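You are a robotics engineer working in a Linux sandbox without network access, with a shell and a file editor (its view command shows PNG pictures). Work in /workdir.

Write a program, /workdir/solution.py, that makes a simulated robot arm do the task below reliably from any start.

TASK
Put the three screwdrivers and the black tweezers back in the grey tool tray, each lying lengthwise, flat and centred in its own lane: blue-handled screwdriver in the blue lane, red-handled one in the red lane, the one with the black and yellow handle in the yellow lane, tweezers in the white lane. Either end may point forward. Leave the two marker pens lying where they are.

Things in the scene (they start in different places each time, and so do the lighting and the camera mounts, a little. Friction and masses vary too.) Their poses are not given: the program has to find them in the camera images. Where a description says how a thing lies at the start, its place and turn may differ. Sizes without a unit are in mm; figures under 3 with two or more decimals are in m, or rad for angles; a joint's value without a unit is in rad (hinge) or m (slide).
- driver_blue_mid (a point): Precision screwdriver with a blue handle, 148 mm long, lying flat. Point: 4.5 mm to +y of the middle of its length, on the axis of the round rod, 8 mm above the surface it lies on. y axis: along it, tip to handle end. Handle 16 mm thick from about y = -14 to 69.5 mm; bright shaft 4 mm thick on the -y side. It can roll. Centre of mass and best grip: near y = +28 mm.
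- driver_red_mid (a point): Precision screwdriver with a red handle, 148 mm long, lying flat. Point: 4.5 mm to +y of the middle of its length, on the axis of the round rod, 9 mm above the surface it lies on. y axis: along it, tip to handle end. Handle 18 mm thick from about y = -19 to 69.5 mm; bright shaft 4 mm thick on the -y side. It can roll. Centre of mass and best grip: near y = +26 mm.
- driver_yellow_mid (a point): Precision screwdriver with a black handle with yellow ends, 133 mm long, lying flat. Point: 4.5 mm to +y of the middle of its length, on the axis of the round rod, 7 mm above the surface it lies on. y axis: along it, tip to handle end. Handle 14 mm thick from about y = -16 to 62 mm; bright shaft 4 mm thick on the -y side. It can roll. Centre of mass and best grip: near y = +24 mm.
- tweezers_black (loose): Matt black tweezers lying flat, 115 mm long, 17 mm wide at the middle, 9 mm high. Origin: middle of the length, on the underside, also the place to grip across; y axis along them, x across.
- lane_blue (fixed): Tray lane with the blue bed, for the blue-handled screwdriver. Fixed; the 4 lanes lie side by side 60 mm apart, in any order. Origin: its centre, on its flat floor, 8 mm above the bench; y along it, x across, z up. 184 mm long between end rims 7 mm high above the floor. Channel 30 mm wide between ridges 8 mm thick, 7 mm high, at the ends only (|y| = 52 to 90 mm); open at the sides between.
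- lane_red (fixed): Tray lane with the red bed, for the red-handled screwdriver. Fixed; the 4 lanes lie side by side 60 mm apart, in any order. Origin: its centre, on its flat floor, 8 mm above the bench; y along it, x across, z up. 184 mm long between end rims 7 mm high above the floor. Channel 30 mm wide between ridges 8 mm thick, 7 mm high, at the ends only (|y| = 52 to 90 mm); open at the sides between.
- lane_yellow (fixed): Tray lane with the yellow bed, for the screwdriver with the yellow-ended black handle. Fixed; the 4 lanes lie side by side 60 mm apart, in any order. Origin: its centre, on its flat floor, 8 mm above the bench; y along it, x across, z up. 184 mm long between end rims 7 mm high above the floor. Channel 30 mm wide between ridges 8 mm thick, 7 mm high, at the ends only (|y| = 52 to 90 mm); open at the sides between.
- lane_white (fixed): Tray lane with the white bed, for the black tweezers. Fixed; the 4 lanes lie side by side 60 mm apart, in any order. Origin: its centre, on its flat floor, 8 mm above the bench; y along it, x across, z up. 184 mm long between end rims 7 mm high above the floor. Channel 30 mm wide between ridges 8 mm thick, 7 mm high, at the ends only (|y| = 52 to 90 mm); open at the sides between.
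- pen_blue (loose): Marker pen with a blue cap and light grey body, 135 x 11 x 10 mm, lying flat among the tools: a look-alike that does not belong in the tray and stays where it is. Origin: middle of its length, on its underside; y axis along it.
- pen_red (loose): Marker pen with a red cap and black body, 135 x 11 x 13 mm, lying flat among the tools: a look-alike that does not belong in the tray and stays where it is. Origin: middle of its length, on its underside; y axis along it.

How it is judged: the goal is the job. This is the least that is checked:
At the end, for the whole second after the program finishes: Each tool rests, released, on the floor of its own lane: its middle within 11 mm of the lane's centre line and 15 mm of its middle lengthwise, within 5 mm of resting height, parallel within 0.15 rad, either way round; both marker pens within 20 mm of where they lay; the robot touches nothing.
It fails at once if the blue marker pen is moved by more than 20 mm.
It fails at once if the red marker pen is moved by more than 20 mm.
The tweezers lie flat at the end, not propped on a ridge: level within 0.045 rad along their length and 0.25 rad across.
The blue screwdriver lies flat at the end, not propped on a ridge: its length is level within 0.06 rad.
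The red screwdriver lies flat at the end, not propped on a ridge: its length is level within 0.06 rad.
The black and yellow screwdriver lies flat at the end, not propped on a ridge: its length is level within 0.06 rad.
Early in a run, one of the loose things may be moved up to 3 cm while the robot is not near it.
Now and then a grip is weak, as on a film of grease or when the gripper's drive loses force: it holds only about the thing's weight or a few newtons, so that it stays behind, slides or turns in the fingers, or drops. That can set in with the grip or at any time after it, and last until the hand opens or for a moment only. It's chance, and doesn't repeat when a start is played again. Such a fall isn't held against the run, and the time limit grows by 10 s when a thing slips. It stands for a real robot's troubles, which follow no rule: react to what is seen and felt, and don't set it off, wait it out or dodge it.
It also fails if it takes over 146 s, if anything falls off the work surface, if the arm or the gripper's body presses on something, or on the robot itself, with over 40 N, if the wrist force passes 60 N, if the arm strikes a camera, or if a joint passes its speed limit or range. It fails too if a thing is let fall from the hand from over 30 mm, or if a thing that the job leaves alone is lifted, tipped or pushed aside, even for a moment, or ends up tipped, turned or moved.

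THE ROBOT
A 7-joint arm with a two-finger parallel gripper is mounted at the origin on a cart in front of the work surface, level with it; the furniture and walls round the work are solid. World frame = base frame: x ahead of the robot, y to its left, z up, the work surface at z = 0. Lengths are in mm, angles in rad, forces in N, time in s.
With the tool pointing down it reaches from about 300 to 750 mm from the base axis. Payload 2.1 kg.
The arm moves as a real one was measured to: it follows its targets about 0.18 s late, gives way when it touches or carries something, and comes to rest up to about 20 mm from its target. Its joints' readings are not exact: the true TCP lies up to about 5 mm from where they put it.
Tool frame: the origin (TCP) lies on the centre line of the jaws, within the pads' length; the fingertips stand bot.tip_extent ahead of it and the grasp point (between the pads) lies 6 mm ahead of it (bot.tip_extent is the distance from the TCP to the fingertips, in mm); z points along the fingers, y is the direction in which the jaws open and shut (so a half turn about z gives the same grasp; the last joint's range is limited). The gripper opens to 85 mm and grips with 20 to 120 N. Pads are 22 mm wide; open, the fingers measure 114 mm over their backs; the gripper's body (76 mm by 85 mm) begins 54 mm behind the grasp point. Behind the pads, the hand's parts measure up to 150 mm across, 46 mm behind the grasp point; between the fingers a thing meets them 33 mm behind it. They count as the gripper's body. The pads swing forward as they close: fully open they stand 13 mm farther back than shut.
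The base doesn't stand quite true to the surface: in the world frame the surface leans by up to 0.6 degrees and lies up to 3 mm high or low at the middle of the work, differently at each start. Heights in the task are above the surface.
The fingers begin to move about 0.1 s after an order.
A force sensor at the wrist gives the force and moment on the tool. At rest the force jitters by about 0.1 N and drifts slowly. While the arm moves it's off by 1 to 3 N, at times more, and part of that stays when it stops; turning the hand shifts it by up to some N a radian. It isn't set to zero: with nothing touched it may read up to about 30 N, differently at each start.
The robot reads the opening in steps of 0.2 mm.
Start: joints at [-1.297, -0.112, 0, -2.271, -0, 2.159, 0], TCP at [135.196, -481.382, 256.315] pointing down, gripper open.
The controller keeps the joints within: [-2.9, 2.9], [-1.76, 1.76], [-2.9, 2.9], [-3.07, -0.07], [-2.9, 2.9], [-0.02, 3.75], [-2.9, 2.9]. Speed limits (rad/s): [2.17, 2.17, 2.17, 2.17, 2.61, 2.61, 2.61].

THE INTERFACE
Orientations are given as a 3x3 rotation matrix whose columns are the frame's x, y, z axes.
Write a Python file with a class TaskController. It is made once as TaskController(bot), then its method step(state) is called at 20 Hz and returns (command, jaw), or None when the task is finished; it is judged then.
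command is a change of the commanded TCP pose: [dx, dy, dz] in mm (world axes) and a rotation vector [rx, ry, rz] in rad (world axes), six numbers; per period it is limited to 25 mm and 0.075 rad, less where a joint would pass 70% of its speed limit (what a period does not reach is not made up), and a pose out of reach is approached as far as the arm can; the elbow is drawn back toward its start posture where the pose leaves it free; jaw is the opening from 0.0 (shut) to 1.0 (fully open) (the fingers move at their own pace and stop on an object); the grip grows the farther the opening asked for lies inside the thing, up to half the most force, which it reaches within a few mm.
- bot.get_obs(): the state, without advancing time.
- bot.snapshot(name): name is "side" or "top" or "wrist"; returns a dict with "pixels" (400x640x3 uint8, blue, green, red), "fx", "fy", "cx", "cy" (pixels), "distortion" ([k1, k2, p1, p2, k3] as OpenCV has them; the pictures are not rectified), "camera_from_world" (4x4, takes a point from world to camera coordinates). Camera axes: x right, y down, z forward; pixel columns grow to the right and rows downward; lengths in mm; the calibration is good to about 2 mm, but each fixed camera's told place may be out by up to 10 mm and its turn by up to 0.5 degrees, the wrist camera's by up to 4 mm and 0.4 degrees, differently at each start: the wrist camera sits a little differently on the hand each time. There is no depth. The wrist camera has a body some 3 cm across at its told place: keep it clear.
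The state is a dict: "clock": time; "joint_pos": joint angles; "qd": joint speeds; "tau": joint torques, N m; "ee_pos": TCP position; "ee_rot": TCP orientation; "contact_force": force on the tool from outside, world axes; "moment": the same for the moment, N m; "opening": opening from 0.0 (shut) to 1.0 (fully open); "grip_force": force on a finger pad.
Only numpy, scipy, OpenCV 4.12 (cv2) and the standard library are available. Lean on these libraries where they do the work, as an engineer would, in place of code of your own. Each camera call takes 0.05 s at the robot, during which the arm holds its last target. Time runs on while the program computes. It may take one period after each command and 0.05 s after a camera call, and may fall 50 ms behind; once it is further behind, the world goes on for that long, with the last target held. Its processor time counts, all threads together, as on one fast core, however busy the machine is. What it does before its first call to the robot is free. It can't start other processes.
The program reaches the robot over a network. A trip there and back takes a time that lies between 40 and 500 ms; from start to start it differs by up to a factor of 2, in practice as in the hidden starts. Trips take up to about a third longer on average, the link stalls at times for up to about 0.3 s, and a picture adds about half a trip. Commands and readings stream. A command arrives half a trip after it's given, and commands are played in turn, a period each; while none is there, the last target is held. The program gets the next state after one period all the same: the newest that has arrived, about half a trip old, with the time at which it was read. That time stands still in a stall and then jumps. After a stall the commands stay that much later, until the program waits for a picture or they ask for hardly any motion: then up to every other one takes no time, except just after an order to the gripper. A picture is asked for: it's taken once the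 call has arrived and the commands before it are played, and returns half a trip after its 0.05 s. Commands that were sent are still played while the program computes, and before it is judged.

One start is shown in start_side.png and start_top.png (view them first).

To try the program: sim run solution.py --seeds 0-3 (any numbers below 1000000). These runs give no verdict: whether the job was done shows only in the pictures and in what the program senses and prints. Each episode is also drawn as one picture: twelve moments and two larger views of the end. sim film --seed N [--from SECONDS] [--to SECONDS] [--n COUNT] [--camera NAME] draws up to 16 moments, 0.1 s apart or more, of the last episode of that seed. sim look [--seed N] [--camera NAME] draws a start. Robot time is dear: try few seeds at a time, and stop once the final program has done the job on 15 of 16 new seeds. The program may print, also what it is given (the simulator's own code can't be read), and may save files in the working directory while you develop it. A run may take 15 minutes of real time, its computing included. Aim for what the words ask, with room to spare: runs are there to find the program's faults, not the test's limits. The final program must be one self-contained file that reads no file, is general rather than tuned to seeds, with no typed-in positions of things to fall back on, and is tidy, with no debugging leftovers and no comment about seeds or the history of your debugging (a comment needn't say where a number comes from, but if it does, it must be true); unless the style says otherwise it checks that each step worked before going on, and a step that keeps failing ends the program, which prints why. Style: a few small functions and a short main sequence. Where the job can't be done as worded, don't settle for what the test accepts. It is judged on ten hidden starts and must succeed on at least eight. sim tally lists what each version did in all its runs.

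View /workdir/start_side.png

View /workdir/start_top.png

```bash
cd /workdir; ls -la; sim --help; sim run --help; sim look --help; sim film --help; nproc; python3 -V
```

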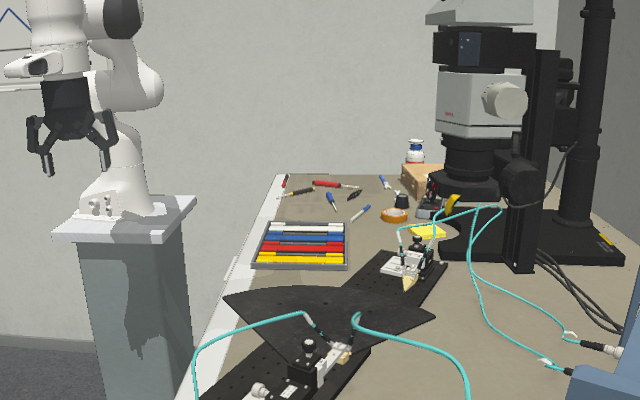

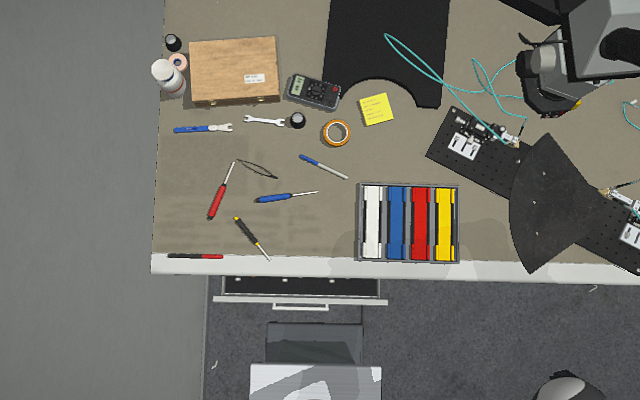

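```text
total 724
drwxr-xr-x  3 agent agent   4096 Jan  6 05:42 .
drwxr-xr-x 23 root  root    4096 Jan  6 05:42 ..
drwxr-xr-x  2 agent agent   4096 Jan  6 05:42 pics
-rw-r--r--  1 agent agent 343378 Jan  1  1970 start_side.png
-rw-r--r--  1 agent agent 381521 Jan  1  1970 start_top.png
usage: sim [-h] {run,look,film,tally} ...

positional arguments:
  {run,look,film,tally}

options:
  -h, --help            show this help message and exit
usage: sim run [-h] [--seeds SEEDS] [--film] program

positional arguments:
  program

options:
  -h, --help     show this help message and exit
  --seeds SEEDS
  --film
usage: sim look [-h] [--seed SEED] [--camera CAMERA]

options:
  -h, --help       show this help message and exit
  --seed SEED
  --camera CAMERA
usage: sim film [-h] [--seed SEED] [--from START] [--to STOP] [--n N]
                [--camera CAMERA]

options:
  -h, --help       show this help message and exit
  --seed SEED
  --from START
  --to STOP
  --n N
  --camera CAMERA
4
Python 3.13.15
```

```bash
cd /workdir; for s in 0 1 2 3 4 5 6 7; do sim look --seed $s --camera top; done; sim look --seed 0 --camera wrist; sim look --seed 1; ls -la pics; sim tally
```

```text
picture: /workdir/pics/look_1.png
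picture: /workdir/pics/look_2.png
picture: /workdir/pics/look_3.png
picture: /workdir/pics/look_4.png
picture: /workdir/pics/look_5.png
picture: /workdir/pics/look_6.png
picture: /workdir/pics/look_7.png
picture: /workdir/pics/look_8.png
picture: /workdir/pics/look_9.png
picture: /workdir/pics/look_10.png
total 3756
drwxr-xr-x 2 agent agent   4096 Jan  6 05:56 .
drwxr-xr-x 3 agent agent   4096 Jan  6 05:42 ..
-rw-r--r-- 1 agent agent 380519 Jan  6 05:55 look_1.png
-rw-r--r-- 1 agent agent 345972 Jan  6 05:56 look_10.png
-rw-r--r-- 1 agent agent 387330 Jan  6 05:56 look_2.png
-rw-r--r-- 1 agent agent 390134 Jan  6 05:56 look_3.png
-rw-r--r-- 1 agent agent 382634 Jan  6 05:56 look_4.png
-rw-r--r-- 1 agent agent 387832 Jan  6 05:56 look_5.png
-rw-r--r-- 1 agent agent 387956 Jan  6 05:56 look_6.png
-rw-r--r-- 1 agent agent 377123 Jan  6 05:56 look_7.png
-rw-r--r-- 1 agent agent 390157 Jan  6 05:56 look_8.png
-rw-r--r-- 1 agent agent 386847 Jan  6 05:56 look_9.png
no runs yet
```

```bash
cd /workdir; mkdir -p dev; python3 -c "
import cv2,numpy as np
im=[cv2.resize(cv2.imread(f'pics/look_{i}.png')[60:300,120:520],None,fx=2,fy=2,interpolation=cv2.INTER_CUBIC) for i in range(1,9)]
cv2.imwrite('dev/m.png',np.vstack([np.hstack(im[i:i+2]) for i in range(0,8,2)]))"
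```

View /workdir/dev/m.png

View /workdir/pics/look_9.png

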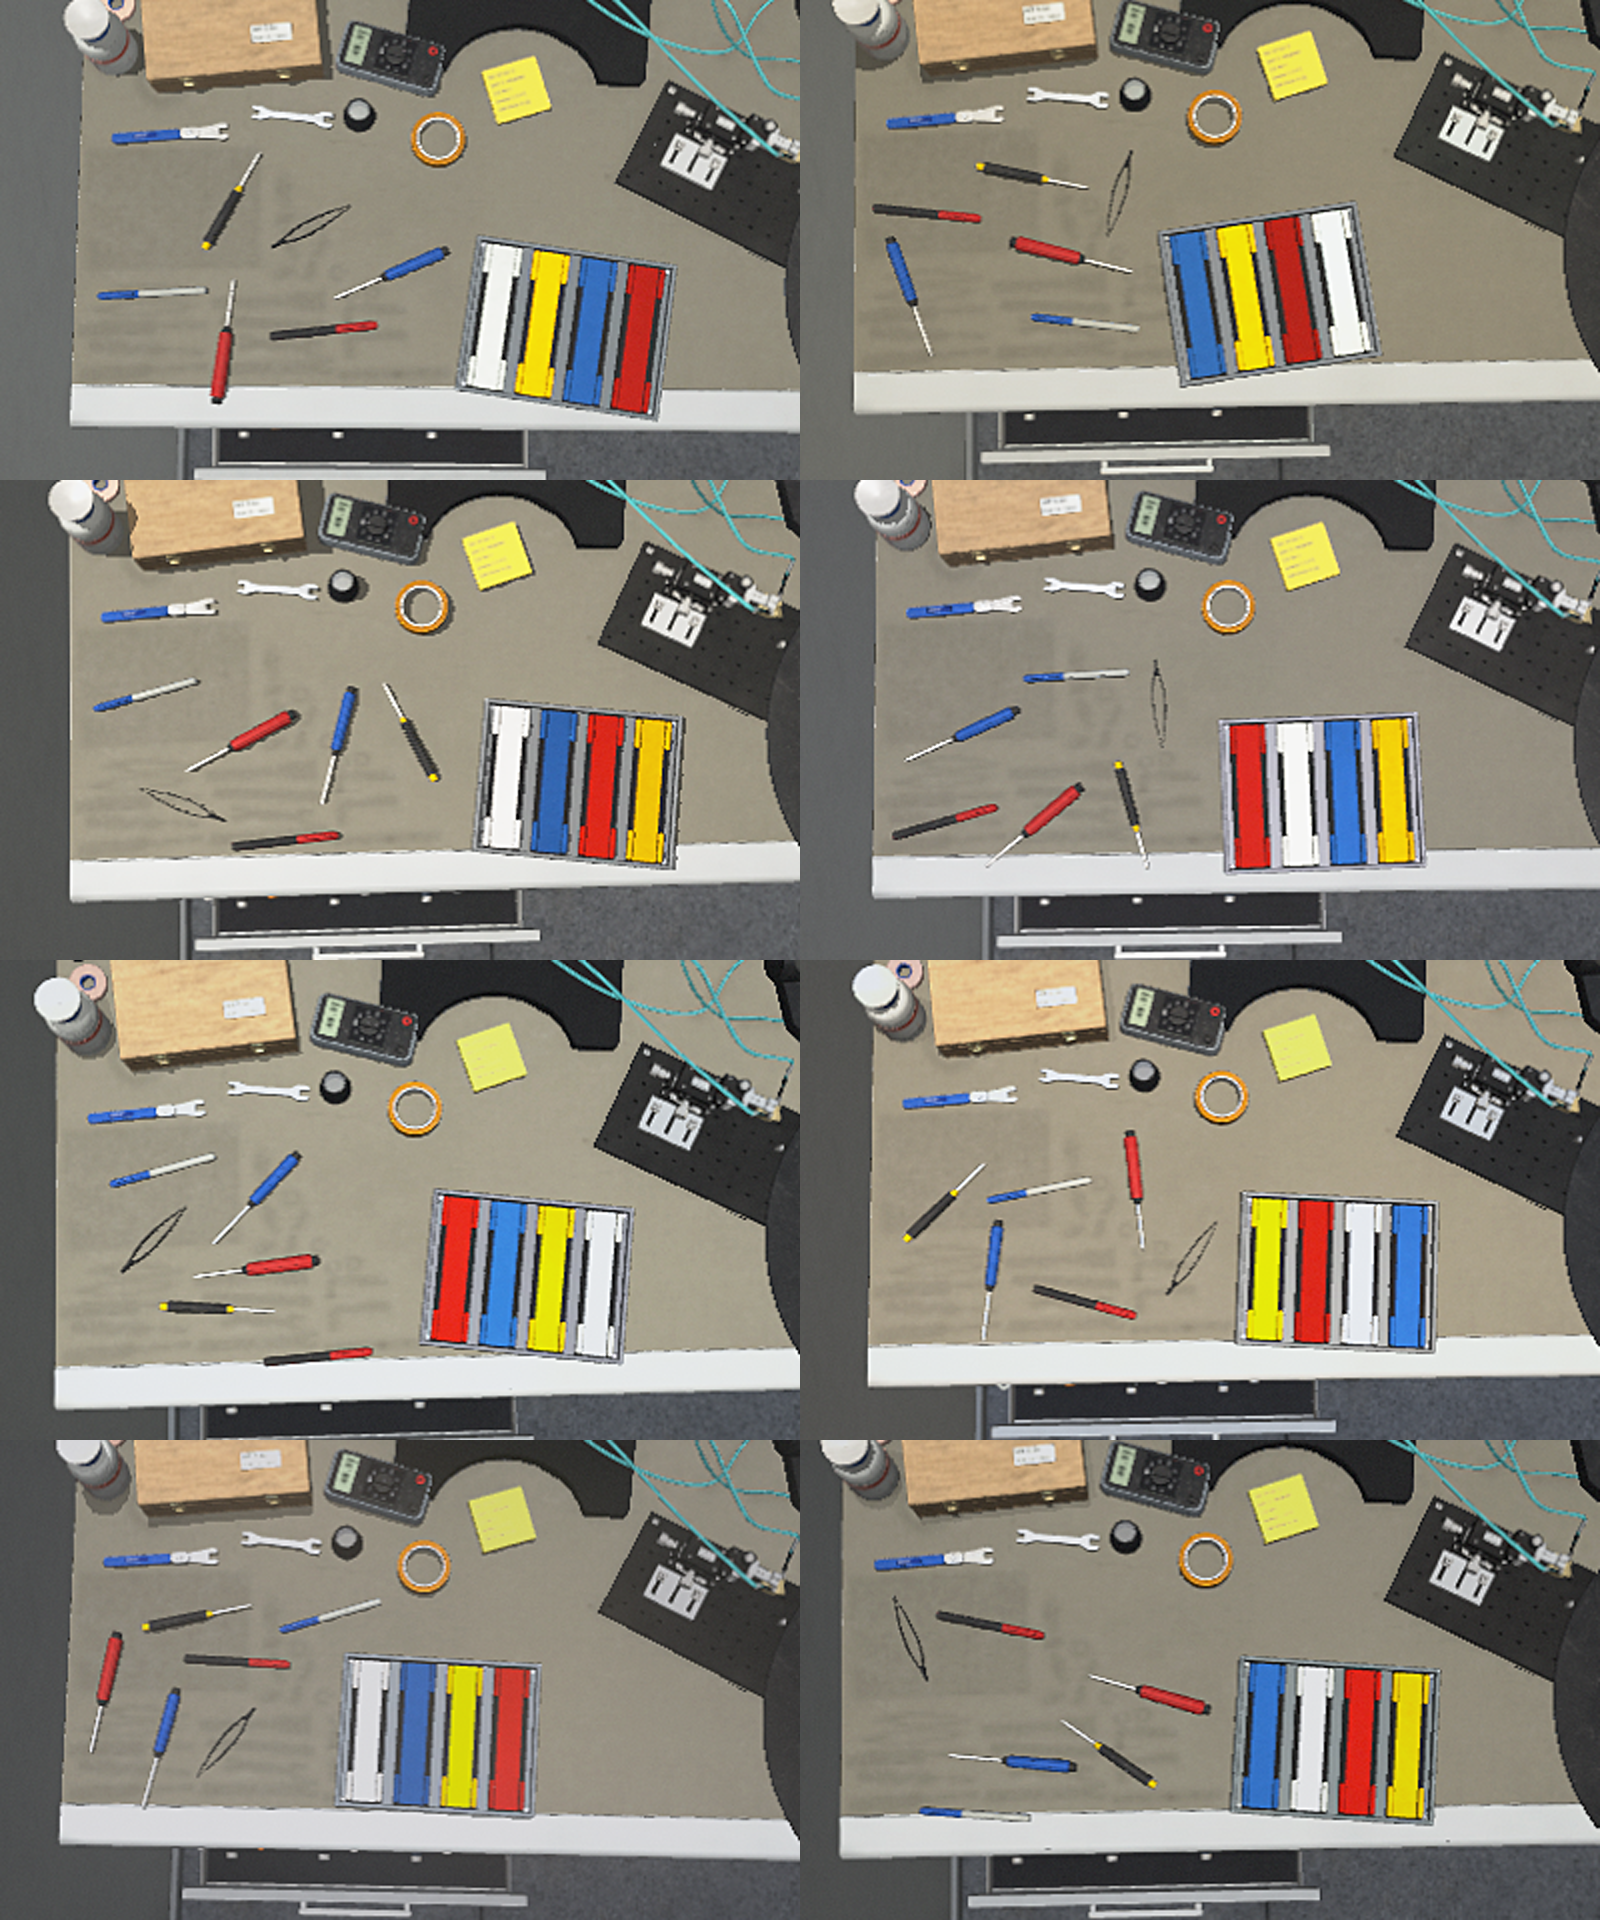

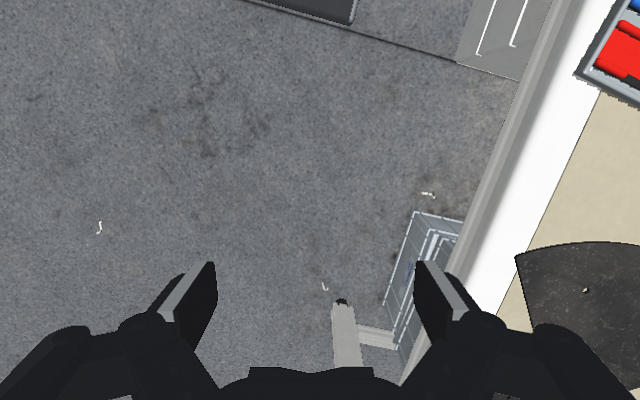

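```bash
cd /workdir; cat > dev/p0.py <<'E'
import numpy as np, pickle
np.set_printoptions(precision=3,suppress=True,linewidth=150)
class TaskController:
    def __init__(s,bot):
        s.bot=bot; print(bot.tip_extent, [a for a in dir(bot) if a[0]!='_'])
    def step(s,st):
        print(st)
        d={}
        for n in('top','side','wrist'):
            c=s.bot.snapshot(n); d[n]=c
            print(n,{k:v for k,v in c.items() if k!='pixels'}); print(np.linalg.inv(c['camera_from_world'])); print(s.bot.get_obs()['clock'])
        T=np.eye(4);T[:3,:3]=st['ee_rot'];T[:3,3]=st['ee_pos']
        print(np.linalg.inv(T)@np.linalg.inv(c['camera_from_world']))
        pickle.dump(d,open('dev/p0.pkl','wb'))
        return None
E
time sim run dev/p0.py --seeds 0; ls dev
```

```text
seed 0: ran (1.81 s)
  peaks (forces smoothed over 0.04 s; joint_speed as a share of its limit): {'wrist_N': 0.07, 'joint_speed': 0.0}
  printed:
    25.0 ['MotionError', 'get_obs', 'snapshot', 'tip_extent']
    {'clock': 0.0, 'joint_pos': array([-1.297, -0.112,  0.   , -2.275, -0.   ,  2.159,  0.   ]), 'qd': array([-0.001, -0.   , -0.001, -0.   , -0.   ,  0.002,  0.   ]), 'tau': array([ -0.064, -26.233,  -0.134,  23.027,   0.577,   2.63 ,   0.055]), 'ee_pos': array([ 134.735, -479.724,  254.735]), 'ee_rot': array([[ 0.27 , -0.963, -0.001],
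           [-0.963, -0.27 ,  0.003],
           [-0.004,  0.   , -1.   ]]), 'contact_force': array([  3.834,   7.386, -12.372]), 'moment': array([ 0.247, -0.008,  0.069]), 'grip_force': 0.0, 'opening': 1.0000819672131147}
    top {'fx': 536.8511264025437, 'fy': 536.8511264025437, 'cx': 315.10186622874977, 'cy': 199.5076808011482, 'distortion': array([0.041, 0.   , 0.   , 0.   , 0.   ]), 'camera_from_world': array([[  -0.   ,   -1.   ,   -0.004,   18.4  ],
           [  -0.995,    0.001,   -0.101,  549.86 ],
           [   0.101,    0.004,   -0.995, 1304.168],
           [   0.   ,    0.   ,    0.   ,    1.   ]])}
    [[  -0.      -0.995    0.101  415.273]
     [  -1.       0.001    0.004   12.813]
     [  -0.004   -0.101   -0.995 1353.117]
     [   0.       0.       0.       1.   ]]
    0.1333
    side {'fx': 497.879227571365, 'fy': 497.879227571365, 'cx': 316.44907929979956, 'cy': 197.9681385565932, 'distortion': array([-0.136,  0.   ,  0.   ,  0.   ,  0.   ]), 'camera_from_world': array([[   1.   ,    0.012,   -0.025, -525.72 ],
           [  -0.02 ,   -0.278,   -0.96 ,   54.031],
           [  -0.019,    0.96 ,   -0.278, 1337.389],
           [   0.   ,    0.   ,    0.   ,    1.   ]])}
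    [[    1.       -0.02     -0.019   551.657]
     [    0.012    -0.278     0.96  -1263.035]
     [   -0.025    -0.96     -0.278   410.279]
     [    0.        0.        0.        1.   ]]
    0.2667
    wrist {'fx': 335.0532225812646, 'fy': 335.0532225812646, 'cx': 322.2735486939857, 'cy': 197.01267332204495, 'distortion': array([-0.011,  0.   ,  0.   ,  0.   ,  0.   ]), 'camera_from_world': array([[   0.963,    0.269,   -0.001,   -3.517],
           [   0.258,   -0.923,    0.284, -514.639],
           [   0.076,   -0.274,   -0.959,  237.34 ],
           [   0.   ,    0.   ,    0.   ,    1.   ]])}
    [[   0.963    0.258    0.076  118.403]
     [   0.269   -0.923   -0.274 -409.117]
     [  -0.001    0.284   -0.959  373.898]
     [   0.       0.       0.       1.   ]]
    0.4667
    [[   0.001    0.958    0.288  -72.82 ]
     [  -1.       0.001    0.001   -3.367]
     [   0.001   -0.288    0.958 -118.903]
     [   0.       0.       0.       1.   ]]
1 run
m.png
p0.pkl
p0.py

real	0m6.440s
user	0m0.043s
sys	0m0.021s
```

```bash
cd /workdir; cat > dev/p1.py <<'E'
import numpy as np, pickle
from scipy.spatial.transform import Rotation as Rot
np.set_printoptions(precision=2,suppress=True,linewidth=150)
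def down(yaw): return Rot.from_euler('z',yaw)*Rot.from_euler('x',np.pi)
class TaskController:
    def __init__(s,bot):
        s.bot=bot; s.log=[]; s.pics=[]; s.g=s.main(); s.jaw=1.
    def move(s,p,yaw,T,hold=1.5):
        p=np.array(p,float); d=np.r_[p-s.p,(down(yaw)*s.R.inv()).as_rotvec()]
        n=int(T*20); u=np.linspace(0,1,n+1); w=np.diff(u**3*(10-15*u+6*u*u))
        for k in w: yield d*k
        for _ in range(int(hold*20)): yield np.zeros(6)
        print(round(s.st['clock'],2),p,yaw,'err',s.st['ee_pos']-p,(Rot.from_matrix(s.st['ee_rot'])*down(yaw).inv()).as_rotvec()*1000,s.st['contact_force'],s.st['joint_pos'])
    def snap(s,*ns):
        for n in ns: s.pics.append((n,s.bot.snapshot(n),s.bot.get_obs()))
    def main(s):
        s.snap('top','wrist')
        yield from s.move([480,-220,220],0,2); s.snap('wrist','top')
        s.jaw=0
        yield from s.move([540,170,260],0,2); s.snap('wrist','top')
        s.jaw=.5
        yield from s.move([540,130,100],0,1.5); s.snap('wrist')
        yield from s.move([540,130,100],1.5,1.5); s.snap('wrist')
        yield from s.move([540,130,100],-1.5,3); s.snap('wrist')
        yield from s.move([630,-80,70],0,2); s.snap('wrist')
        for d in ([3,0,0],[3,0,0],[-3,0,0],[-3,0,0],[0,3,0],[0,3,0],[0,-3,0],[0,-3,0]):
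            yield from s.move(s.p+d,0,.2,1)
        f0=s.st['contact_force'].copy()
        while s.st['contact_force'][2]-f0[2]<12 and s.p[2]>-10: yield np.array([0,0,-1,0,0,0.])
        print('touch',s.p,s.st['ee_pos'])
        yield from s.move(s.p,0,.2,1); s.snap('wrist')
        for _ in range(40): yield np.array([0,0,.75,0,0,0.])
        yield from s.move([630,-80,120],0,1); 
        yield from s.move([480,-220,110],0,1.5); s.snap('wrist')
        pickle.dump((s.log,s.pics),open('dev/p1.pkl','wb'))
    def step(s,st):
        s.st=st
        if not s.log: s.p=st['ee_pos'].copy(); s.R=Rot.from_matrix(st['ee_rot'])
        s.log.append((st,s.p.copy(),s.R.as_matrix(),s.jaw))
        c=next(s.g,None)
        if c is None: return None
        s.p=s.p+c[:3]; s.R=Rot.from_rotvec(c[3:])*s.R
        return c,s.jaw
E
time sim run dev/p1.py --seeds 0; python3 -c "import matplotlib; print(matplotlib.__version__)"
```

```text
seed 0: ran (46.37 s, 0.05 s of it while the program computed)
  peaks (forces smoothed over 0.04 s; joint_speed as a share of its limit): {'wrist_N': 14.95, 'joint_speed': 0.64}
  printed:
    3.8 [ 480. -220.  220.] 0 err [-6.03  5.29 -2.1 ] [ 11.05  -1.44 -23.91] [  3.22   7.25 -12.65] [-0.63 -0.    0.2  -2.25  0.01  2.24 -0.41]
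    7.65 [540. 170. 260.] 0 err [-4.02 -1.69 -4.23] [ 10.09 -11.34  11.56] [  3.28   7.17 -12.36] [ 0.07  0.06  0.23 -2.07 -0.01  2.14  0.3 ]
    11.01 [540. 130. 100.] 0 err [-2.18 -0.23 -1.97] [ -1.44  11.01 -19.49] [  3.22   7.26 -12.33] [ 0.17  0.3   0.07 -2.2  -0.03  2.48  0.28]
    14.21 [540. 130. 100.] 1.5 err [-1.48 -1.09 -1.09] [  -3.38    8.11 -136.63] [  3.34   6.59 -12.15] [ 0.11  0.3   0.12 -2.2  -0.06  2.48 -1.09]
    18.88 [540. 130. 100.] -1.5 err [-1.92 -0.19 -1.79] [  3.66  10.24 132.64] [  4.05   7.45 -12.23] [ 0.38  0.3  -0.14 -2.2   0.08  2.48  1.55]
    22.61 [630. -80.  70.] 0 err [-4.89  1.51 -1.66] [  2.53 -13.05 100.33] [  3.     7.45 -12.42] [-0.17  0.53  0.05 -1.92 -0.03  2.46 -0.21]
    24.06 [633. -80.  70.] 0 err [-5.2   0.38 -1.49] [ -3.58 -12.12 103.76] [  3.14   7.14 -12.58] [-0.16  0.53  0.04 -1.91 -0.03  2.45 -0.21]
    25.32 [636. -80.  70.] 0 err [-5.28 -0.33 -1.57] [ -7.62 -11.36 105.63] [  3.02   7.4  -12.33] [-0.15  0.54  0.03 -1.9  -0.03  2.45 -0.21]
    26.53 [633. -80.  70.] 0 err [-2.35 -0.93 -1.59] [ -9.09 -11.03 106.33] [  3.2    7.13 -12.17] [-0.15  0.54  0.02 -1.9  -0.03  2.45 -0.21]
    27.74 [630. -80.  70.] 0 err [ 0.59 -1.31 -1.6 ] [ -9.1  -10.97 106.38] [  3.16   7.11 -12.45] [-0.15  0.54  0.02 -1.9  -0.03  2.45 -0.21]
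    28.93 [630. -77.  70.] 0 err [ 0.94 -1.44 -1.61] [ -8.65 -11.04 109.75] [  3.32   7.23 -12.49] [-0.14  0.54  0.02 -1.9  -0.02  2.45 -0.21]
    30.14 [630. -74.  70.] 0 err [ 1.29 -1.56 -1.62] [ -8.11 -11.13 113.02] [  3.23   7.3  -12.36] [-0.13  0.54  0.02 -1.9  -0.02  2.45 -0.21]
    31.33 [630. -77.  70.] 0 err [ 0.96 -1.22 -1.64] [ -9.88 -10.77 109.27] [  3.28   7.37 -12.04] [-0.13  0.54  0.01 -1.9  -0.02  2.45 -0.21]
    32.53 [630. -80.  70.] 0 err [ 0.64 -0.69 -1.65] [-11.46 -10.44 107.08] [  3.48   7.2  -12.47] [-0.13  0.54  0.01 -1.9  -0.02  2.45 -0.22]
    touch [630. -80.   4.] [623.16 -79.33  28.06]
    37.03 [630. -80.   4.] 0 err [-6.84  0.66 24.03] [ -5.8   10.69 108.32] [-1.49  7.6   1.7 ] [-0.13  0.61  0.01 -1.9  -0.02  2.5  -0.22]
    41.73 [630. -80. 120.] 0 err [ 1.05 -1.32 -3.78] [-12.75  -9.98 106.63] [  2.99   7.57 -12.28] [-0.13  0.46  0.01 -1.89 -0.02  2.36 -0.22]
    44.73 [ 480. -220.  110.] 0 err [ 1.89 -1.57 -5.69] [ -1.24  18.48 107.18] [  2.95   7.25 -12.58] [-0.37  0.23 -0.06 -2.28  0.01  2.49 -0.54]
seed 0 drawn, picture: /workdir/pics/film_2_0.png
1 run

real	1m9.931s
user	0m0.063s
sys	0m0.012s
Traceback (most recent call last):
  File "<string>", line 1, in <module>
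    import matplotlib; print(matplotlib.__version__)
    ^^^^^^^^^^^^^^^^^
ModuleNotFoundError: No module named 'matplotlib'
```

```bash
cd /workdir; cat > dev/v1.py <<'E'
import pickle,cv2,numpy as np
from scipy.spatial.transform import Rotation as Rot
np.set_printoptions(precision=2,suppress=True,linewidth=170)
log,pics=pickle.load(open('dev/p1.pkl','rb'))
im=[p[1]['pixels'] for p in pics[2:]]
im+= [im[0]*0]*(len(im)%2)
cv2.imwrite('dev/m.png',np.vstack([np.hstack(im[i:i+2]) for i in range(0,len(im),2)]))
for i,(st,p,R,j) in enumerate(log):
    t=st['clock']
    if (i%3==0 and (t<8 or 11<t<14)) or (32.5<t<39 and i%2==0):
        print(f"{t:.2f}",p,st['ee_pos']-p,(Rot.from_matrix(st['ee_rot']@R.T)).as_rotvec()*1000,st['contact_force'],round(st['opening']*85,1),round(st['grip_force'],1))
E
python3 dev/v1.py
```

View /workdir/dev/m.png

```text
0.00 [ 134.73 -479.72  254.73] [0. 0. 0.] [-0.  0.  0.] [  3.83   7.39 -12.37] 85.0 0.0
0.45 [ 136.03 -478.75  254.6 ] [-1.29 -0.98  0.14] [-0.03 -0.01 -4.86] [  3.94   7.36 -12.28] 85.0 0.0
0.60 [ 143.92 -472.81  253.81] [-9.19 -6.91  0.92] [  0.07   0.08 -34.51] [  3.8    7.22 -12.35] 85.0 0.0
0.76 [ 161.98 -459.23  251.99] [-25.9  -19.55   2.13] [  1.43   0.76 -99.21] [  2.63   6.97 -12.04] 85.0 0.0
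0.90 [ 191.04 -437.37  249.07] [-45.81 -36.27   2.44] [   6.6     4.2  -181.38] [  2.57   6.71 -12.32] 85.0 0.0
1.06 [ 229.75 -408.25  245.18] [-61.65 -51.46   1.62] [  14.24   12.05 -247.85] [  2.73   7.21 -12.55] 85.0 0.0
1.21 [ 275.21 -374.05  240.6 ] [-73.61 -63.17   2.4 ] [  14.01   18.52 -300.64] [  3.7    7.57 -12.83] 85.0 0.0
1.35 [ 323.52 -337.71  235.74] [-81.42 -69.89   4.16] [  11.75   19.33 -340.22] [  2.97   7.71 -13.58] 85.0 0.0
1.51 [ 370.4  -302.45  231.03] [-78.21 -65.87   5.06] [   7.61   18.38 -334.83] [  4.29   7.75 -12.81] 85.0 0.0
1.65 [ 411.75 -271.34  226.87] [-76.08 -59.26   7.1 ] [   0.01   16.22 -321.24] [  4.32   8.14 -11.41] 85.0 0.0
1.81 [ 444.26 -246.89  223.6 ] [-66.46 -42.24   7.23] [  -9.94   10.8  -264.42] [  3.4    8.58 -13.01] 85.0 0.0
1.94 [ 466.01 -230.52  221.41] [-57.13 -28.75   5.84] [  -9.16    6.11 -216.32] [  4.65   8.13 -12.83] 85.0 0.0
2.11 [ 477.04 -222.22  220.3 ] [-35.81 -10.39   3.24] [   1.11    0.93 -134.27] [  3.76   8.22 -12.33] 85.0 0.0
2.25 [ 479.95 -220.04  220.01] [-20.22  -0.14   0.69] [  6.63  -0.03 -76.81] [  3.9    7.77 -12.16] 85.0 0.0
2.41 [ 480. -220.  220.] [-9.29  5.79 -1.72] [  9.83  -0.01 -38.33] [  3.91   7.49 -12.85] 85.0 0.0
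2.55 [ 480. -220.  220.] [-6.17  6.69 -2.5 ] [ 11.1   -0.26 -27.26] [  3.37   7.22 -12.67] 85.0 0.0
2.71 [ 480. -220.  220.] [-6.05  5.59 -2.26] [ 11.02  -1.02 -24.93] [  3.05   7.17 -12.51] 85.0 0.0
2.85 [ 480. -220.  220.] [-6.13  5.12 -2.14] [ 10.94  -1.29 -24.53] [  2.94   7.06 -12.52] 85.0 0.0
3.00 [ 480. -220.  220.] [-6.07  5.24 -2.13] [ 10.95  -1.32 -24.17] [  3.25   6.86 -12.6 ] 85.0 0.0
3.16 [ 480. -220.  220.] [-6.01  5.36 -2.13] [ 10.97  -1.35 -23.91] [  3.2    7.21 -12.87] 85.0 0.0
3.31 [ 480. -220.  220.] [-6.01  5.36 -2.12] [ 11.    -1.36 -23.95] [  3.3    7.2  -12.77] 85.0 0.0
3.46 [ 480. -220.  220.] [-6.04  5.32 -2.13] [ 11.02  -1.35 -23.96] [  3.21   7.3  -12.43] 85.0 0.0
3.61 [ 480. -220.  220.] [-6.05  5.3  -2.14] [ 11.06  -1.36 -23.96] [  3.09   7.26 -12.62] 85.0 0.0
3.75 [ 480. -220.  220.] [-6.04  5.3  -2.12] [ 11.05  -1.39 -23.91] [  3.3    7.24 -12.72] 85.0 0.0
4.26 [ 480.07 -219.55  220.05] [-6.12  4.83 -2.16] [ 11.1   -1.43 -23.84] [  3.44   7.12 -12.6 ] 85.0 0.0
4.40 [ 480.96 -213.74  220.64] [-7.03 -1.05 -2.74] [ 11.08  -1.46 -23.89] [  3.05   7.25 -12.43] 78.3 0.0
4.56 [ 483.48 -197.41  222.32] [ -9.05 -16.3   -4.41] [ 11.1   -1.45 -21.61] [  3.31   7.22 -12.64] 56.3 0.0
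4.70 [ 487.9  -168.67  225.26] [-10.99 -39.42  -7.37] [11.11 -1.38 -9.81] [  2.73   6.31 -12.21] 34.7 0.0
4.86 [ 494.11 -128.28  229.41] [-10.57 -63.94 -11.49] [11.12 -1.16  7.96] [  3.11   5.79 -12.76] 9.7 0.0
5.00 [501.69 -79.03 234.46] [ -8.17 -86.44 -15.43] [10.04 -2.39 12.6 ] [  3.63   5.7  -12.56] 0.0 0.0
5.15 [510. -25. 240.] [ -5.53 -97.74 -17.14] [ 6.93 -4.22 15.94] [  1.96   6.09 -13.56] 0.0 0.0
5.30 [518.31  29.03 245.54] [ -5.66 -98.93 -16.77] [ 2.76 -4.87 18.87] [  4.19   6.6  -12.8 ] 0.0 0.0
5.44 [525.89  78.28 250.59] [ -9.28 -94.81 -17.18] [-1.05 -7.61 20.42] [  2.85   7.55 -11.99] 0.0 0.0
5.61 [532.1  118.67 254.74] [-13.26 -74.96 -14.61] [ -1.71 -11.95  19.86] [  3.35   8.1  -12.38] 0.0 0.0
5.76 [536.52 147.41 257.68] [-15.83 -56.36  -8.48] [  2.31 -17.44  17.8 ] [  3.16   7.29 -12.07] 0.0 0.0
5.91 [539.04 163.74 259.36] [-14.95 -35.22  -4.17] [  9.04 -18.76  16.35] [  3.36   7.84 -11.91] 0.0 0.0
6.05 [539.93 169.55 259.95] [-11.81 -17.48  -3.03] [ 11.91 -16.86  15.87] [  3.21   7.87 -12.11] 0.0 0.0
6.21 [540. 170. 260.] [-8.22 -3.24 -3.42] [ 15.09 -13.12  16.05] [  3.03   7.59 -12.35] 0.0 0.0
6.35 [540. 170. 260.] [-6.17  0.68 -3.95] [ 17.07 -10.62  15.75] [  3.27   7.66 -12.2 ] 0.0 0.0
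6.50 [540. 170. 260.] [-4.98 -0.29 -4.02] [16.75 -9.91 13.47] [  3.13   7.26 -12.42] 0.0 0.0
6.65 [540. 170. 260.] [-4.54 -1.16 -3.88] [ 15.71 -10.09  11.91] [  3.13   7.12 -12.5 ] 0.0 0.0
6.81 [540. 170. 260.] [-4.46 -1.13 -3.92] [ 14.7  -10.32  12.04] [  3.21   7.12 -12.51] 0.0 0.0
6.95 [540. 170. 260.] [-4.44 -1.08 -4.01] [ 13.8  -10.47  12.27] [  3.     7.46 -12.28] 0.0 0.0
7.10 [540. 170. 260.] [-4.36 -1.2  -4.08] [ 12.94 -10.63  12.13] [  3.07   7.52 -12.38] 0.0 0.0
7.26 [540. 170. 260.] [-4.24 -1.38 -4.13] [ 12.06 -10.85  11.89] [  3.     7.31 -12.45] 0.0 0.0
7.39 [540. 170. 260.] [-4.16 -1.5  -4.17] [ 11.36 -11.02  11.75] [  3.12   7.26 -12.31] 0.0 0.0
7.56 [540. 170. 260.] [-4.07 -1.63 -4.21] [ 10.52 -11.22  11.6 ] [  3.35   7.2  -12.45] 0.0 0.0
11.27 [540. 130. 100.] [-2.13 -0.45 -2.02] [ -2.76  10.69 -19.34] [  3.12   7.28 -12.44] 42.4 0.0
11.41 [540. 130. 100.] [-2.13 -0.47 -2.03] [ -3.14  10.59 -47.45] [  3.22   7.02 -12.4 ] 42.4 0.0
11.56 [540. 130. 100.] [-2.12 -0.53 -2.04] [  -3.87   10.39 -141.5 ] [  3.02   7.12 -12.21] 42.4 0.0
11.72 [540. 130. 100.] [-2.11 -0.54 -2.03] [  -4.56   10.12 -274.98] [  3.21   6.93 -12.21] 42.4 0.0
11.87 [540. 130. 100.] [-2.12 -0.51 -2.04] [  -5.2     9.85 -403.9 ] [  2.54   6.82 -12.29] 42.4 0.0
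12.02 [540. 130. 100.] [-2.32  0.6  -1.9 ] [  -2.33   11.1  -494.57] [  3.13   6.66 -12.82] 42.4 0.0
12.17 [540. 130. 100.] [-2.28  1.02 -1.58] [   1.7    12.72 -543.82] [  3.06   6.81 -12.94] 42.4 0.0
12.32 [540. 130. 100.] [-1.97  0.57 -1.16] [   3.52   12.63 -531.33] [  3.39   6.99 -12.63] 42.4 0.0
12.46 [540. 130. 100.] [-1.71  0.47 -0.7 ] [   5.31   11.92 -452.11] [  2.67   7.09 -12.13] 42.4 0.0
12.62 [540. 130. 100.] [-1.53  0.54 -0.27] [   7.37   10.97 -308.65] [  3.1    6.77 -12.03] 42.4 0.0
12.76 [540. 130. 100.] [-1.48  0.7  -0.11] [   8.23   10.3  -207.37] [  3.19   6.54 -12.09] 42.4 0.0
12.92 [540. 130. 100.] [-1.51  0.83 -0.11] [   8.5    10.11 -160.1 ] [  3.25   6.33 -12.57] 42.4 0.0
13.07 [540. 130. 100.] [-1.51  0.83 -0.11] [   8.56   10.06 -148.4 ] [  3.67   6.54 -12.36] 42.4 0.0
13.22 [540. 130. 100.] [-1.51  0.83 -0.1 ] [   8.57   10.02 -144.71] [  3.38   6.42 -12.31] 42.4 0.0
13.36 [540. 130. 100.] [-1.49  0.71 -0.14] [   8.06    9.92 -143.06] [  3.25   6.57 -12.37] 42.4 0.0
13.52 [540. 130. 100.] [-1.49  0.35 -0.34] [   6.01    9.64 -141.64] [  3.21   6.8  -12.2 ] 42.4 0.0
13.66 [540. 130. 100.] [-1.53  0.12 -0.52] [   3.91    9.35 -140.42] [  3.47   6.36 -12.37] 42.4 0.0
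13.81 [540. 130. 100.] [-1.54 -0.16 -0.71] [   1.76    9.01 -139.23] [  3.11   6.54 -12.38] 42.4 0.0
13.95 [540. 130. 100.] [-1.51 -0.5  -0.84] [  -0.14    8.65 -138.25] [  2.97   6.7  -12.22] 42.4 0.0
32.53 [630. -80.  70.] [ 0.64 -0.69 -1.65] [-11.46 -10.44 107.08] [  3.48   7.2  -12.47] 42.4 0.0
32.63 [630. -80.  68.] [ 0.63 -0.71  0.34] [-11.46 -10.41 107.07] [  3.47   7.09 -12.38] 42.4 0.0
32.73 [630. -80.  66.] [ 0.65 -0.7   2.36] [-11.46 -10.47 107.06] [  3.25   7.09 -12.32] 42.4 0.0
32.83 [630. -80.  64.] [ 0.58 -0.68  4.21] [-11.41 -10.21 107.07] [  3.22   7.21 -12.22] 42.4 0.0
32.93 [630. -80.  62.] [ 0.22 -0.64  5.35] [-11.16  -8.89 107.08] [  3.21   6.92 -11.99] 42.4 0.0
33.03 [630. -80.  60.] [-0.47 -0.55  5.68] [-10.68  -6.29 107.09] [  3.14   7.18 -12.18] 42.4 0.0
33.13 [630. -80.  58.] [-1.35 -0.45  5.6 ] [-10.05  -3.07 107.05] [  3.65   7.44 -12.59] 42.4 0.0
33.23 [630. -80.  56.] [-2.18 -0.31  5.62] [ -9.46  -0.01 107.1 ] [  3.72   7.29 -12.43] 42.4 0.0
33.33 [630. -80.  54.] [-3.11 -0.19  5.43] [ -8.83   3.38 107.12] [  3.32   7.3  -12.28] 42.4 0.0
33.44 [630. -80.  52.] [-3.99 -0.08  5.4 ] [ -8.23   6.57 107.13] [  3.39   7.23 -12.  ] 42.4 0.0
33.53 [630. -80.  50.] [-4.7   0.02  5.75] [ -7.74   9.12 107.16] [  3.14   7.11 -12.11] 42.4 0.0
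33.63 [630. -80.  48.] [-5.25  0.12  5.97] [ -7.36  11.   107.17] [  3.4    7.35 -12.34] 42.4 0.0
33.74 [630. -80.  46.] [-5.45  0.15  5.97] [ -7.2   11.45 107.22] [  3.21   7.06 -12.64] 42.4 0.0
33.83 [630. -80.  44.] [-5.57  0.18  6.14] [ -7.09  11.55 107.17] [  3.65   7.14 -12.22] 42.4 0.0
33.93 [630. -80.  42.] [-5.67  0.24  6.11] [ -7.    11.57 107.29] [  3.12   7.02 -12.22] 42.4 0.0
34.03 [630. -80.  40.] [-5.8   0.28  6.04] [ -6.88  11.61 107.28] [  3.04   7.13 -12.06] 42.4 0.0
34.13 [630. -80.  38.] [-5.92  0.32  6.01] [ -6.79  11.63 107.33] [  3.09   7.02 -12.24] 42.4 0.0
34.23 [630. -80.  36.] [-6.05  0.38  6.01] [ -6.69  11.65 107.39] [  3.36   7.12 -12.31] 42.4 0.0
34.33 [630. -80.  34.] [-6.18  0.42  6.02] [ -6.59  11.65 107.38] [  3.39   7.3  -12.51] 42.4 0.0
34.43 [630. -80.  32.] [-6.31  0.46  6.05] [ -6.49  11.64 107.41] [  3.11   7.27 -12.16] 42.4 0.0
34.53 [630. -80.  30.] [-6.45  0.51  6.08] [ -6.42  11.63 107.48] [  2.9    7.23 -12.07] 42.4 0.0
34.63 [630. -80.  28.] [-6.61  0.56  6.09] [ -6.3   11.66 107.47] [  3.11   7.34 -12.12] 42.4 0.0
34.73 [630. -80.  26.] [-6.77  0.61  6.26] [ -6.21  11.7  107.53] [  3.38   7.29 -12.15] 42.4 0.0
34.84 [630. -80.  24.] [-6.97  0.65  5.94] [ -6.1   11.71 107.54] [  3.15   7.34 -12.31] 42.4 0.0
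34.94 [630. -80.  22.] [-7.04  0.67  6.26] [ -6.06  11.41 107.55] [-1.35  7.54 -4.32] 42.6 4.2
35.03 [630. -80.  20.] [-6.74  0.65  8.3 ] [ -6.17  10.44 107.79] [ 1.74  7.47 -8.65] 42.4 1.8
35.13 [630. -80.  18.] [-6.76  0.65 10.28] [ -6.13  10.49 108.2 ] [ 1.95  7.51 -7.45] 42.6 2.7
35.23 [630. -80.  16.] [-6.77  0.65 12.26] [ -6.1   10.51 108.22] [ 1.76  7.52 -7.35] 42.6 2.4
35.34 [630. -80.  14.] [-6.79  0.67 14.22] [ -6.05  10.57 108.24] [ 1.32  7.31 -6.08] 42.6 3.1
35.43 [630. -80.  12.] [-6.79  0.67 16.19] [ -6.03  10.57 108.3 ] [ 1.12  7.38 -4.94] 42.6 3.6
35.53 [630. -80.  10.] [-6.8   0.66 18.17] [ -5.99  10.59 108.31] [ 0.48  7.23 -3.88] 42.6 4.2
35.64 [630. -80.   8.] [-6.83  0.67 20.12] [ -5.93  10.66 108.3 ] [ 0.3   7.38 -2.44] 42.6 4.9
35.73 [630. -80.   6.] [-6.82  0.68 22.11] [ -5.9   10.63 108.32] [-0.24  7.38 -1.21] 42.6 5.4
35.84 [630. -80.   4.] [-6.84  0.67 24.06] [ -5.87  10.69 108.32] [-0.78  7.54 -0.14] 42.6 6.1
35.92 [630. -80.   4.] [-6.85  0.66 24.03] [ -5.84  10.71 108.33] [-1.28  7.53  0.7 ] 42.6 6.6
36.03 [630. -80.   4.] [-6.86  0.69 24.01] [ -5.8   10.73 108.35] [-1.65  7.64  1.78] 42.6 7.1
36.13 [630. -80.   4.] [-6.85  0.67 24.02] [ -5.81  10.73 108.31] [-1.56  7.5   1.83] 42.6 7.1
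36.23 [630. -80.   4.] [-6.86  0.69 24.01] [ -5.78  10.74 108.35] [-1.65  7.65  1.84] 42.6 7.1
36.33 [630. -80.   4.] [-6.86  0.67 24.01] [ -5.8   10.75 108.35] [-1.53  7.67  1.89] 42.6 7.1
36.43 [630. -80.   4.] [-6.86  0.68 24.01] [ -5.79  10.74 108.35] [-1.41  7.61  1.87] 42.6 7.1
36.54 [630. -80.   4.] [-6.86  0.67 24.01] [ -5.8   10.74 108.35] [-1.83  7.75  1.69] 42.6 7.1
36.63 [630. -80.   4.] [-6.85  0.69 24.01] [ -5.77  10.73 108.33] [-1.56  7.66  2.04] 42.6 7.1
36.73 [630. -80.   4.] [-6.85  0.66 24.01] [ -5.8   10.72 108.32] [-1.56  7.87  1.86] 42.6 7.1
36.83 [630. -80.   4.] [-6.85  0.67 24.02] [ -5.8   10.71 108.33] [-1.67  7.76  1.9 ] 42.6 7.1
36.93 [630. -80.   4.] [-6.85  0.68 24.01] [ -5.79  10.73 108.34] [-1.57  7.91  1.58] 42.6 7.1
37.03 [630. -80.   4.] [-6.84  0.66 24.03] [ -5.8   10.69 108.32] [-1.49  7.6   1.7 ] 42.6 7.1
37.33 [630.  -80.    5.5] [-6.85  0.69 22.52] [ -5.79  10.71 108.36] [-1.68  7.7   1.88] 42.6 7.1
37.44 [630. -80.   7.] [-6.86  0.67 21.01] [ -5.8   10.73 108.33] [-1.64  7.67  1.94] 42.6 7.1
37.53 [630.  -80.    8.5] [-6.85  0.68 19.52] [ -5.79  10.71 108.36] [-1.53  7.61  2.  ] 42.6 7.1
37.63 [630. -80.  10.] [-6.86  0.68 18.01] [ -5.79  10.74 108.35] [-1.31  7.48  1.96] 42.6 7.1
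37.73 [630.  -80.   11.5] [-6.86  0.68 16.51] [ -5.78  10.72 108.34] [-1.71  7.72  1.89] 42.6 7.1
37.83 [630. -80.  13.] [-6.85  0.67 15.02] [ -5.8   10.71 108.33] [-1.46  7.66  1.91] 42.6 7.1
37.93 [630.  -80.   14.5] [-6.85  0.68 13.53] [ -5.79  10.71 108.35] [-1.71  7.52  1.58] 42.6 7.0
38.03 [630. -80.  16.] [-6.82  0.68 12.05] [ -5.81  10.64 108.37] [-1.28  7.68  0.62] 42.6 6.5
38.13 [630.  -80.   17.5] [-6.82  0.66 10.57] [ -5.81  10.63 108.32] [-1.32  7.53  0.01] 42.6 6.1
38.23 [630. -80.  19.] [-6.8   0.66  9.1 ] [ -5.83  10.58 108.33] [-0.97  7.45 -0.88] 42.6 5.7
38.33 [630.  -80.   20.5] [-6.79  0.67  7.63] [ -5.82  10.54 108.34] [-0.44  7.49 -1.97] 42.6 5.3
38.43 [630. -80.  22.] [-6.78  0.66  6.15] [ -5.84  10.5  108.34] [-0.44  7.35 -2.33] 42.6 4.9
38.54 [630.  -80.   23.5] [-6.76  0.66  4.68] [ -5.85  10.46 108.34] [-0.05  7.38 -3.6 ] 42.6 4.4
38.63 [630. -80.  25.] [-6.75  0.66  3.21] [ -5.86  10.42 108.36] [-0.13  7.59 -4.21] 42.6 4.0
38.73 [630.  -80.   26.5] [-6.73  0.66  1.73] [ -5.86  10.36 108.31] [ 0.08  7.52 -5.02] 42.6 3.6
38.83 [630. -80.  28.] [-6.73  0.66  0.24] [ -5.86  10.36 108.34] [ 0.4   7.35 -5.83] 42.6 3.2
38.93 [630.  -80.   29.5] [-6.72  0.66 -1.23] [ -5.87  10.31 108.36] [ 0.47  7.43 -6.89] 42.6 2.8
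```

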